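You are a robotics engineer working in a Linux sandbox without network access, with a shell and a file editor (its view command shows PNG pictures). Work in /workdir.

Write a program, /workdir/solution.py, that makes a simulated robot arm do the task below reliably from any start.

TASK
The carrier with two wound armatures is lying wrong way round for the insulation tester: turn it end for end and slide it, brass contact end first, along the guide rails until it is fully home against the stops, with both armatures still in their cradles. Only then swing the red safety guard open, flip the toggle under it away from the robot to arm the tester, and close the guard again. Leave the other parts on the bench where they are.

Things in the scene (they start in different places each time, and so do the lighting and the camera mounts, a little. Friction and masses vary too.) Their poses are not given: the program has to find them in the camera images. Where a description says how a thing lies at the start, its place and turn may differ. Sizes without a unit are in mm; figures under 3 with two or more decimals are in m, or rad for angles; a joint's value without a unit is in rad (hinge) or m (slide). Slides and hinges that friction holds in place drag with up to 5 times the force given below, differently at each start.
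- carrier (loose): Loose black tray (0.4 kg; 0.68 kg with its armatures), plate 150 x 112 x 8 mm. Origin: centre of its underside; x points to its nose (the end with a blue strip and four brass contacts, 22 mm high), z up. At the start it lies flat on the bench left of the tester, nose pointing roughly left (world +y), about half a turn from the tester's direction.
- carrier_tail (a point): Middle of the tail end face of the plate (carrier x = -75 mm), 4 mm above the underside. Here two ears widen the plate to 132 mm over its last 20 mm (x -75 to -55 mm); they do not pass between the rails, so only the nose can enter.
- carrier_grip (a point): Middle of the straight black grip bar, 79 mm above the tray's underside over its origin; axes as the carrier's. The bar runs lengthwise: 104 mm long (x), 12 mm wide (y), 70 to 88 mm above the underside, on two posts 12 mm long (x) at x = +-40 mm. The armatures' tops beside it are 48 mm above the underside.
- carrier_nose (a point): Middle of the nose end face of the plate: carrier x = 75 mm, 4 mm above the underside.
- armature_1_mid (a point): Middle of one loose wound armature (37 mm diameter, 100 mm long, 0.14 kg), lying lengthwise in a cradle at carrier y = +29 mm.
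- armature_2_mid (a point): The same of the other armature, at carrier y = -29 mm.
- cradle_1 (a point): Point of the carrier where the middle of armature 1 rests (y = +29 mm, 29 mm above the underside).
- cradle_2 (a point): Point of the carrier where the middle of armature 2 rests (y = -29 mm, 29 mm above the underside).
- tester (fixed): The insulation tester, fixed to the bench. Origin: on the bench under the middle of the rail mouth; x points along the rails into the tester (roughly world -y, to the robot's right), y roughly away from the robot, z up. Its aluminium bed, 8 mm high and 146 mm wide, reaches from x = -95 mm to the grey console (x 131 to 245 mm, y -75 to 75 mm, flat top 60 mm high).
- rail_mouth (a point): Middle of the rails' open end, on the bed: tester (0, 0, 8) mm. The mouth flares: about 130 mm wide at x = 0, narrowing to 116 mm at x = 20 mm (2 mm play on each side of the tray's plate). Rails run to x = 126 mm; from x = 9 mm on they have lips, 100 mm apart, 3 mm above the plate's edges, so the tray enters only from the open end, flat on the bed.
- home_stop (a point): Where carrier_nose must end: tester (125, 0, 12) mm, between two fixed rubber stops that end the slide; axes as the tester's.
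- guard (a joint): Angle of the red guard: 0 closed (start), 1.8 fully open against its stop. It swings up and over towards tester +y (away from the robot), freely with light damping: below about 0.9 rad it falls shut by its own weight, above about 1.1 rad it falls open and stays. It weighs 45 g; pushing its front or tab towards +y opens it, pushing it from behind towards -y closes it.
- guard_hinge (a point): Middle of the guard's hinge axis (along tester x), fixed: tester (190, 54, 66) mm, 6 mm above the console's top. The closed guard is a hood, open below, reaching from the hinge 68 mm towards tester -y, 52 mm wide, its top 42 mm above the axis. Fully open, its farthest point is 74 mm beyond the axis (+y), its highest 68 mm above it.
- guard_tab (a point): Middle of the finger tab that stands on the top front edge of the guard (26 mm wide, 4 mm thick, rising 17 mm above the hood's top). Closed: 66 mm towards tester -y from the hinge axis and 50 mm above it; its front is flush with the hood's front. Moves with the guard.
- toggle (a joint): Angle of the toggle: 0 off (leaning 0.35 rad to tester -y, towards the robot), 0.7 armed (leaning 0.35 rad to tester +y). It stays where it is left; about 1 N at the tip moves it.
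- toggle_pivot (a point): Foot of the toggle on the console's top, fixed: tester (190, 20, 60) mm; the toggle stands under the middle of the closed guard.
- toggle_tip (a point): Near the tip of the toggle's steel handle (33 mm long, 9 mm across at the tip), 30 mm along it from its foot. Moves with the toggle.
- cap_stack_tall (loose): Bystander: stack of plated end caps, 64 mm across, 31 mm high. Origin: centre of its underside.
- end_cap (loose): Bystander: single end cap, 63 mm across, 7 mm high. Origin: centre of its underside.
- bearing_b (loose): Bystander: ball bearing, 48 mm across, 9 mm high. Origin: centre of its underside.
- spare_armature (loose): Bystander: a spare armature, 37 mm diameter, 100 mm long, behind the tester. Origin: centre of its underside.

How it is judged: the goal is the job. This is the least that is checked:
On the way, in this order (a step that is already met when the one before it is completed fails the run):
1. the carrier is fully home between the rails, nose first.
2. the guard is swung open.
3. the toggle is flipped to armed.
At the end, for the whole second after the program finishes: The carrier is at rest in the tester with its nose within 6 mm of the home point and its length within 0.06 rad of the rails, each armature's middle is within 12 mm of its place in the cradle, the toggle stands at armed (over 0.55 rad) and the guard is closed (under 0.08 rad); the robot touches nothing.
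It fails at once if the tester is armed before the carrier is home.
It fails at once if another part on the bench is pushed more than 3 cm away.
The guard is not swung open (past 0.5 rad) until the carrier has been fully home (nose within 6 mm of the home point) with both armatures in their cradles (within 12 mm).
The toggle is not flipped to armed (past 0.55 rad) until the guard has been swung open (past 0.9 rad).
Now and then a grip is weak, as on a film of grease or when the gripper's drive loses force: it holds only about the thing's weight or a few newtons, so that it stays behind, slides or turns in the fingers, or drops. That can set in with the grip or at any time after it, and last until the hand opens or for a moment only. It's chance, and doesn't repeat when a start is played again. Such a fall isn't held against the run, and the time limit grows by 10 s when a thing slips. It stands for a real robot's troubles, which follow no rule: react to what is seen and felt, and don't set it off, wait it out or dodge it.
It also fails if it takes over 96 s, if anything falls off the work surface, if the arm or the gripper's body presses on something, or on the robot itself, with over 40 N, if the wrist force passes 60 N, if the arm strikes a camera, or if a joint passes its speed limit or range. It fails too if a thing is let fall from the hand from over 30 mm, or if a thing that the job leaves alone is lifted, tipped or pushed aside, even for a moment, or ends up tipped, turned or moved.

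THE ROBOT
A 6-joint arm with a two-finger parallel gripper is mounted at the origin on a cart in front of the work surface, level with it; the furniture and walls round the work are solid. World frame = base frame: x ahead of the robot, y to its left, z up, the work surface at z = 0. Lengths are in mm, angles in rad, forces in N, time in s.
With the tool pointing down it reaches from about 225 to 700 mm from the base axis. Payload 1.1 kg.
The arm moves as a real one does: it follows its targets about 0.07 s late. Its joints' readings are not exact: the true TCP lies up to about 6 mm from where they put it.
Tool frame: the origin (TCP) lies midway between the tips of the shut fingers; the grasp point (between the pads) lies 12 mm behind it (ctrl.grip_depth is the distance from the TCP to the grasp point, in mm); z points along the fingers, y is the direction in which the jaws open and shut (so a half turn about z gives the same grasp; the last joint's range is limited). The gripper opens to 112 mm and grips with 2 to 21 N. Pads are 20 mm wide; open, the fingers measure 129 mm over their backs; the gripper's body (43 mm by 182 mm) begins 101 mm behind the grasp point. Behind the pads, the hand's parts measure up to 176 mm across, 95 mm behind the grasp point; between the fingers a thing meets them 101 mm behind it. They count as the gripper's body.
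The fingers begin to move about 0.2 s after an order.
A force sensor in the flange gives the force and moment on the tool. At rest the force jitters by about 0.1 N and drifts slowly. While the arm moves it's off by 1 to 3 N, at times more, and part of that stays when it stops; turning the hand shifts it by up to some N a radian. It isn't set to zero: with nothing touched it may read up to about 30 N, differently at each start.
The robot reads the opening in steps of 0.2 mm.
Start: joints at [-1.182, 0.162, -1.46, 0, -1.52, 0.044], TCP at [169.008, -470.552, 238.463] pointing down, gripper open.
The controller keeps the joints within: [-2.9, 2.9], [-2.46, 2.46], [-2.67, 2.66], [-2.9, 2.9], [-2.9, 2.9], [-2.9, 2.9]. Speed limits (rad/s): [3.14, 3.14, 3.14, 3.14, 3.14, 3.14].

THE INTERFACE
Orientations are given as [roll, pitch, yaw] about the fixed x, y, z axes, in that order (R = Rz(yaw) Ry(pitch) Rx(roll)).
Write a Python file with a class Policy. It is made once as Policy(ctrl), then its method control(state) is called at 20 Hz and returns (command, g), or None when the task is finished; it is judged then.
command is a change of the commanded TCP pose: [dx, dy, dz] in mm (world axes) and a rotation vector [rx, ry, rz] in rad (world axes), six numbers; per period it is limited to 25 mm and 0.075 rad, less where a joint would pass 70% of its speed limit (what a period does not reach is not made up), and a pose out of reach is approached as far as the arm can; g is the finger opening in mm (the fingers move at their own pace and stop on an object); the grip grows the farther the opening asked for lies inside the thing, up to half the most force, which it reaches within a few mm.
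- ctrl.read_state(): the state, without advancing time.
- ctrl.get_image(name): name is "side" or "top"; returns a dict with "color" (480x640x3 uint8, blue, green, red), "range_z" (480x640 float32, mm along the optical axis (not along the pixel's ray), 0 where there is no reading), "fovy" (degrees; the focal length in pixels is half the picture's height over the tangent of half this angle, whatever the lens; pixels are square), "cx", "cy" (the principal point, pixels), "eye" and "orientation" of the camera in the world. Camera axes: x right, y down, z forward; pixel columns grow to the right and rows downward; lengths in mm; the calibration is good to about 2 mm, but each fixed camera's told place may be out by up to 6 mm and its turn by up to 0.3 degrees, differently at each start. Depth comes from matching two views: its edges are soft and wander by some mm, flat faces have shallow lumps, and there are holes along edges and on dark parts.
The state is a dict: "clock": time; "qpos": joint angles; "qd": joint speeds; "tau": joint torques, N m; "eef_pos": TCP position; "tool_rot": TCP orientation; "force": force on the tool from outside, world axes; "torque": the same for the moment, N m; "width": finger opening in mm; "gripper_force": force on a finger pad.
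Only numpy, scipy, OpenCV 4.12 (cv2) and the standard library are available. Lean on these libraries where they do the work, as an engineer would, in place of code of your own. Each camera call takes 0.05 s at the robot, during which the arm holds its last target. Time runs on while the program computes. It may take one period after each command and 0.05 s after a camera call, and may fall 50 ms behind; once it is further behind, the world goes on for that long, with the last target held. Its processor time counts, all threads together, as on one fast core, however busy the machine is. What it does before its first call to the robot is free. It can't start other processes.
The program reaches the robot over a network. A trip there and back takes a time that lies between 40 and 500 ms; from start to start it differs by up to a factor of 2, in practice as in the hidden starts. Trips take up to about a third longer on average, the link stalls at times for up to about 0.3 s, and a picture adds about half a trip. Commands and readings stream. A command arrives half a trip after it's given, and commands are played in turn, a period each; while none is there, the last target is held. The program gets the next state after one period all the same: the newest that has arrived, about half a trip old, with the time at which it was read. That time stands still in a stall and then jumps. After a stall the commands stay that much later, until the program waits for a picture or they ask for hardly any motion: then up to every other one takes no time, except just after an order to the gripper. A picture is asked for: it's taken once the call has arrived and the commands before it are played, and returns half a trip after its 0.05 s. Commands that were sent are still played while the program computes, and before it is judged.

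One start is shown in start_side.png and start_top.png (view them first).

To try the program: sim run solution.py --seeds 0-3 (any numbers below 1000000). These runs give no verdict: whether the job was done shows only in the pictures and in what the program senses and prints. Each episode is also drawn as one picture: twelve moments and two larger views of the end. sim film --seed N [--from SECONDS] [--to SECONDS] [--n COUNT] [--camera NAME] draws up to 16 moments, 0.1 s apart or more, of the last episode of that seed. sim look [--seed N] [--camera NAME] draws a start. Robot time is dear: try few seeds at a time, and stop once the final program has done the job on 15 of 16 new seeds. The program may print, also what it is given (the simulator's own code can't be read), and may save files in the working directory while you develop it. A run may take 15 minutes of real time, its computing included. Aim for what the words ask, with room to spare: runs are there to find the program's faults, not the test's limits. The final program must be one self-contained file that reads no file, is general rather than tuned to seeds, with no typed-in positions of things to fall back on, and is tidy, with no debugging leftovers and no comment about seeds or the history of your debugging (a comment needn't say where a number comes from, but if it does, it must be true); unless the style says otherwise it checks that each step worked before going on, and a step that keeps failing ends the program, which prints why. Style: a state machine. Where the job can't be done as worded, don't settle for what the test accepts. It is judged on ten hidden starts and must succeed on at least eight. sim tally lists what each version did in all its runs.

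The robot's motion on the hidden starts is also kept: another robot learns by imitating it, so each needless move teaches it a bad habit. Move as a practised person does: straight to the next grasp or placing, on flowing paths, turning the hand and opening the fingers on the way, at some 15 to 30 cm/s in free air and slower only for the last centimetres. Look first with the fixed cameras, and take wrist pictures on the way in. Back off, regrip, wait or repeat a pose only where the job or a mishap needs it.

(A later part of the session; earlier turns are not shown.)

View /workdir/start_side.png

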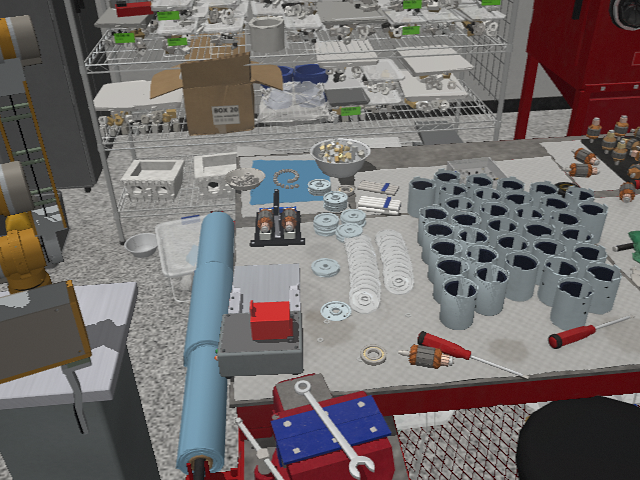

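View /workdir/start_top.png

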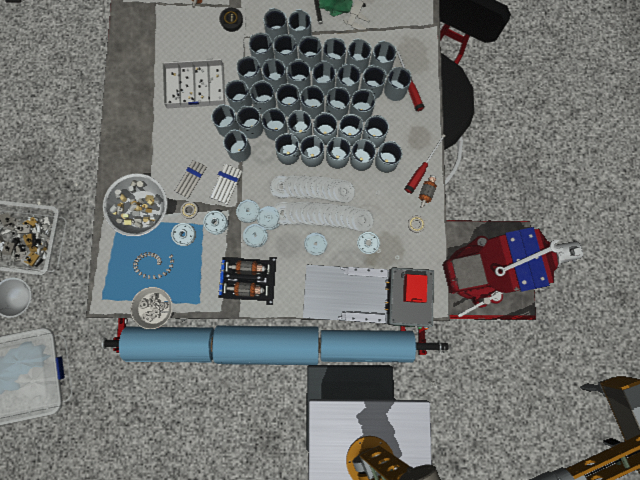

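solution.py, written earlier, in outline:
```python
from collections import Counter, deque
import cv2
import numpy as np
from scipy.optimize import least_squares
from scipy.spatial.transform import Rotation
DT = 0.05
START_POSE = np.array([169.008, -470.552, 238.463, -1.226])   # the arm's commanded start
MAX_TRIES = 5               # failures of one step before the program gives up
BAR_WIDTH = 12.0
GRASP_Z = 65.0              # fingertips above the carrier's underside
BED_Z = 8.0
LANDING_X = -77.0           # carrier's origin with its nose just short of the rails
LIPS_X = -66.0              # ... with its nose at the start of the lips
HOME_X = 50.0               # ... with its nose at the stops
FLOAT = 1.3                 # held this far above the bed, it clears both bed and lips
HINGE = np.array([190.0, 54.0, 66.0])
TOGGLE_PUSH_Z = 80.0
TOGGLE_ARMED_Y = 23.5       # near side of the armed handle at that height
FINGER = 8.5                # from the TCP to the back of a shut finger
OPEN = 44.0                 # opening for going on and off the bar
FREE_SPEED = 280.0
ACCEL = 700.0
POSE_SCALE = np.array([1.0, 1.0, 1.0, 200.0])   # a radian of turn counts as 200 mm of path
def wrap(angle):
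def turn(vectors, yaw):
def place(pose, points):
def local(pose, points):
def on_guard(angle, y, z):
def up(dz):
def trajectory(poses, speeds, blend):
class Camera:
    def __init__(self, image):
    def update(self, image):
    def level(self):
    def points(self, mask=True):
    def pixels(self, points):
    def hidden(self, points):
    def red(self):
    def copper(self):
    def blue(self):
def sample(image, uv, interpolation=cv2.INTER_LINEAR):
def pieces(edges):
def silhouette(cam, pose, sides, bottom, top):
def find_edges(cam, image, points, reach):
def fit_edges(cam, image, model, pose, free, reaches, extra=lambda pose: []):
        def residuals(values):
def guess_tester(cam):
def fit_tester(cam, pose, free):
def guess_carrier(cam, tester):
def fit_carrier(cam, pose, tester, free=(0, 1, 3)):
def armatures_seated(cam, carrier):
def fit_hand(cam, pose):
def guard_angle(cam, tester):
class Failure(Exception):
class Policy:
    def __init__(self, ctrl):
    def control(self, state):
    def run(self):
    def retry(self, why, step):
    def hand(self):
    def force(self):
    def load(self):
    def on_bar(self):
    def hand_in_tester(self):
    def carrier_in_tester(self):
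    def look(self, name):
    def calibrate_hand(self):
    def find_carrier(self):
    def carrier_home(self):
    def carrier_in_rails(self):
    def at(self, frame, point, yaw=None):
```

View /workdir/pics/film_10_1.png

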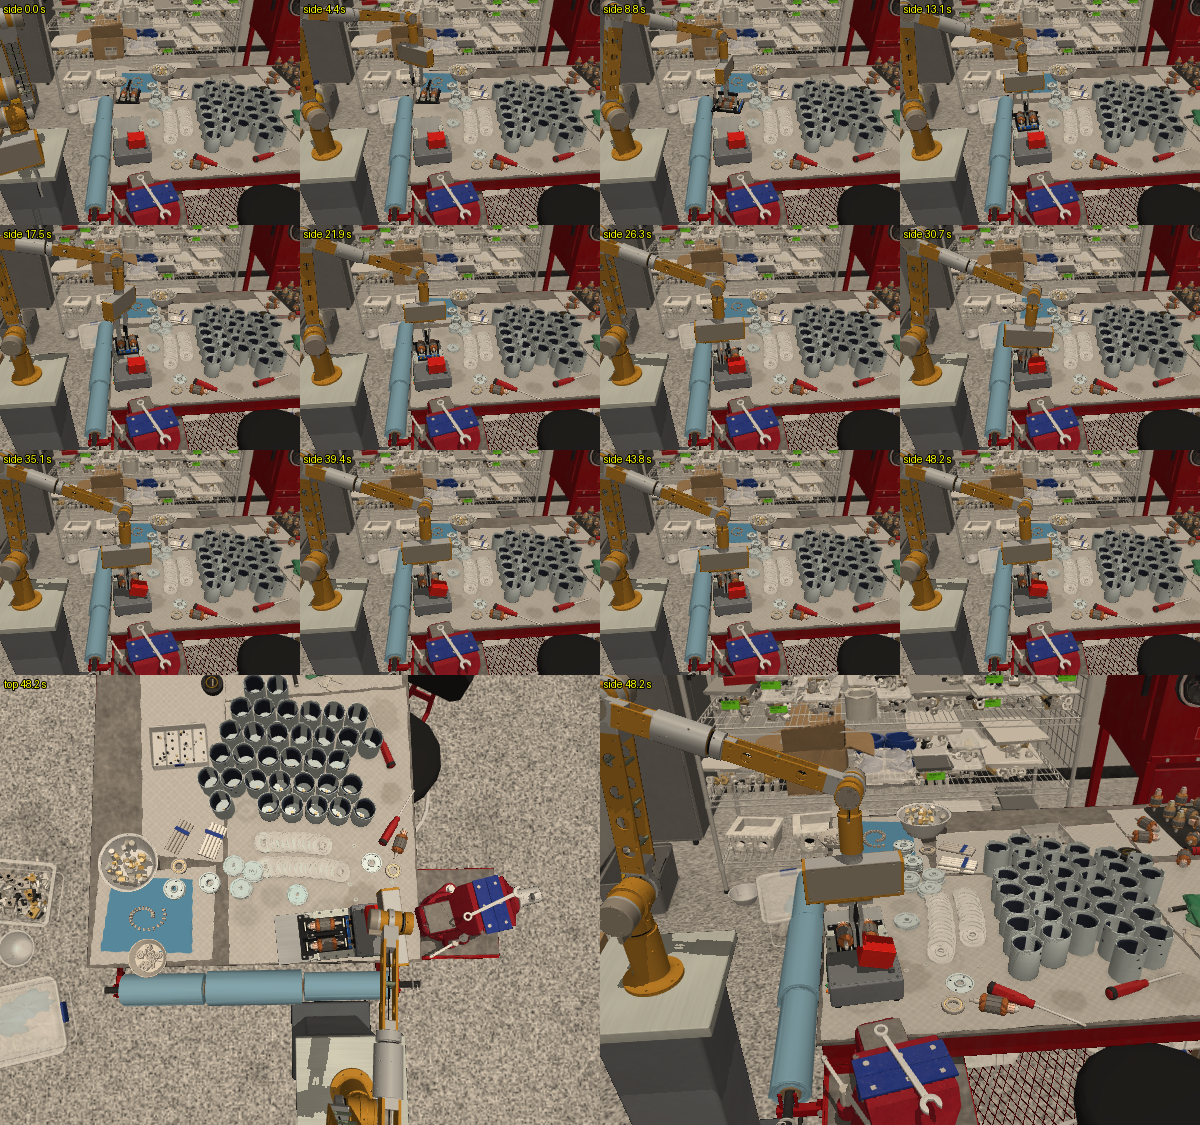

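```bash
cd /workdir; cat > an.py <<'E'
import sys,pickle,glob
from solution import *
np.set_printoptions(suppress=True,linewidth=200,precision=2)
def cams(d):
    ims=d['ims']; t=Camera(ims[0][2]); s=Camera(ims[1][2]); t.eye,s.eye=d['eyes']; return t,s
def ov(cam,pose,model,half=60,k=7):
    u=cam.pixels(place(pose,[0,0,10])).round().astype(int); o=u-half
    a=cv2.resize((255*(cam.bgr[o[1]:o[1]+2*half,o[0]:o[0]+2*half]/255)**.7).astype(np.uint8),None,fx=k,fy=k,interpolation=cv2.INTER_NEAREST)
    for p in (cam.pixels(model.reshape(-1,3))-o+.5)*k: cv2.circle(a,tuple(p.astype(int)),1,(0,255,0),-1)
    return a
if __name__=='__main__':
  import solution as S
  fe=S.fit_edges; last={}
  def w(cam,im,model,*a,**k):
    r=fe(cam,im,model,*a,**k); last['m']=place(r[0],model); return r
  S.fit_edges=w
  rows=[]
  for f in sys.argv[1:]:
    d=pickle.load(open(f,'rb')); T=d['T']; t,s=cams(d); r=[]
    fit_tester(t,T,[0,1]); mt=last['m']; fit_tester(s,T,[0,1]); ms=last['m']
    print(fit_tester(s,T,[0,1,3])[0]-T)
    for tag,n,im,st in d['ims']:
        if tag=='land':
            c=t if n=='top' else s; c.update(im); e=np.r_[place(T,[-77,0,8]),T[3]]
            p,m=fit_carrier(c,e,T); print(n,local(T,p[:3]),(p[3]-T[3])*100,m,local(T,st['eef_pos']))
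            r.append(ov(c,e+np.r_[turn([40,0,0],T[3]),0],np.vstack([last['m'],mt if n=='top' else ms])))
            if n=='side':
                print('hand',local(T,fit_hand(c,np.r_[st['eef_pos'],st['tool_rot'][2]])))
                Y,Z=np.meshgrid(np.arange(-60,60,.25),np.arange(30,-5,-.25)); cv2.imwrite('d/b.png',sample(c.bgr,c.pixels(place(p,np.stack([Y*0+75,Y,Z],-1)))).astype(np.uint8))
    rows.append(np.hstack(r[:2]))
  cv2.imwrite('d/a.png',np.vstack(rows))
E
python3 an.py d/r_6515.pkl d/r_1821.pkl
```

View /workdir/d/a.png

View /workdir/d/b.png

```text
[ 0.3   0.04  0.   -0.  ]
side [-69.3    0.81   8.  ] 0.05934309742847699 0.7727272727272727 [-79.38  -5.17  71.17]
hand [-77.99  -0.39  71.13]
top [-79.53   1.43   8.  ] -0.5227809828120655 0.8 [-79.42  -5.18  71.18]
[ 0.11  0.01  0.   -0.  ]
side [-67.85  -1.7    8.  ] -1.3734780021151582 0.8636363636363636 [-77.62  -5.92  70.44]
hand [-78.11  -2.33  71.71]
top [-76.53  -2.84   8.  ] -0.05852725970834083 0.8333333333333334 [-77.6   -5.92  70.44]
```

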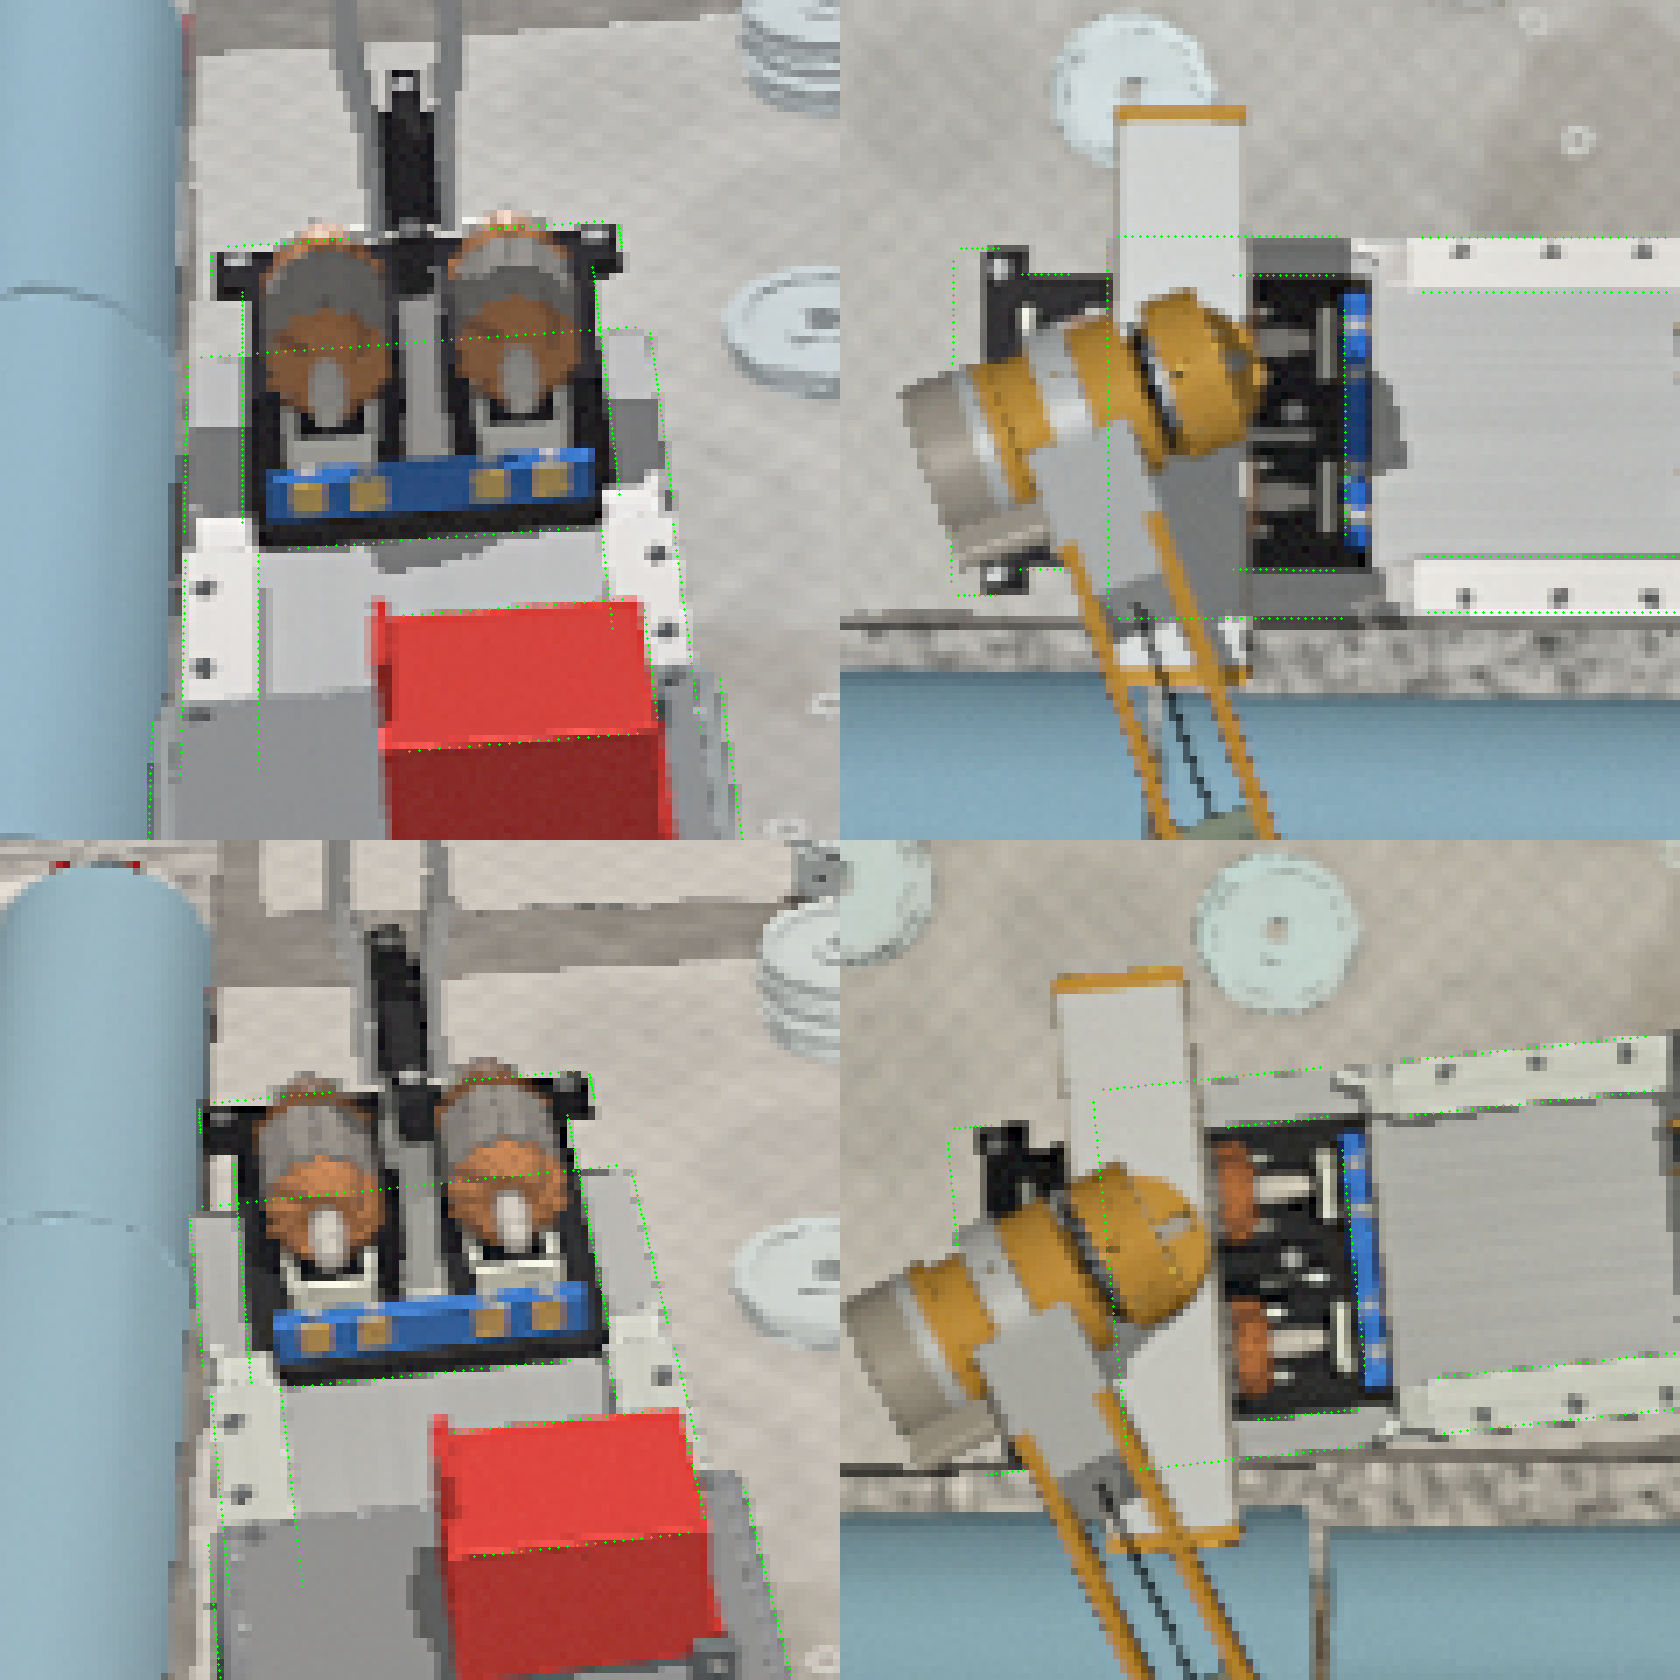

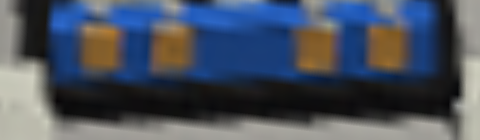

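```bash
cd /workdir; cat > an2.py <<'E'
from an import *
rows=[]
for f in sys.argv[1:]:
    d=pickle.load(open(f,'rb')); T=d['T']; t,s=cams(d); r=[]
    p=local(T,s.points())
    for nm,c,h,ax in(('flank',[216,20,85],[15,22,12],0),('cons',[245,0,30],[15,55,15],0),('ctop',[190,-45,60],[35,18,12],2),('bed',[-50,0,8],[35,50,12],2)):
        print(nm,np.median(p[np.all(abs(p-c)<h,1),ax])-c[ax])
    q=local(T,t.points())
    for nm,c,h,ax in(('ctop',[190,-45,60],[35,18,12],2),('bed',[-50,0,8],[35,50,12],2)):
        print('top',nm,np.median(q[np.all(abs(q-c)<h,1),ax])-c[ax])
    for tag,n,im,st in d['ims']:
        if tag=='land' :
            c=t if n=='top' else s; c.update(im); H=np.r_[st['eef_pos'],T[3]]
            if n=='side': Hs=np.r_[fit_hand(c,H),T[3]]
            p=local(Hs,c.points())
            if n=='top':
                print('top z',np.median(p[np.all(abs(p-[0,70,190])<[12,12,30],1),2]))
                X,Y=np.meshgrid(np.arange(-80,80,.25),np.arange(110,-110,-.25)); a=sample(c.bgr,c.pixels(place(Hs,np.stack([X,Y,X*0+191],-1))))
                for x in(-21.5,0,21.5): a[::6,int((x+80)*4)]=(0,255,0)
                for y in(-91,0,91): a[int((110-y)*4),::6]=(0,255,0)
                rows.append(a)
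            else:
                for z in range(125,190,12): print(z,np.median(p[np.all(abs(p-[21,0,z])<[20,60,6],1),0]).round(1),end='; ')
cv2.imwrite('d/a.png',np.hstack(rows).astype(np.uint8))
E
python3 an2.py d/r_6515.pkl d/r_1821.pkl
```

View /workdir/d/a.png

```text
flank -2.402688071279158
cons -2.5089574535553822
ctop -0.12286569624734511
bed -0.9132105523156042
top ctop -2.4492764433301772
top bed -1.8145053259655697
125 22.0; 137 23.0; 149 22.5; 161 21.4; 173 20.6; 185 19.0; top z 191.0826002949492
flank -1.648039822351734
cons -2.473559066819604
ctop -2.296087103077639
bed -2.7843959491846135
top ctop -2.1231140830228696
top bed -2.1405758666054453
125 19.7; 137 20.1; 149 21.1; 161 22.2; 173 22.4; 185 19.7; top z 187.6243594782086
```

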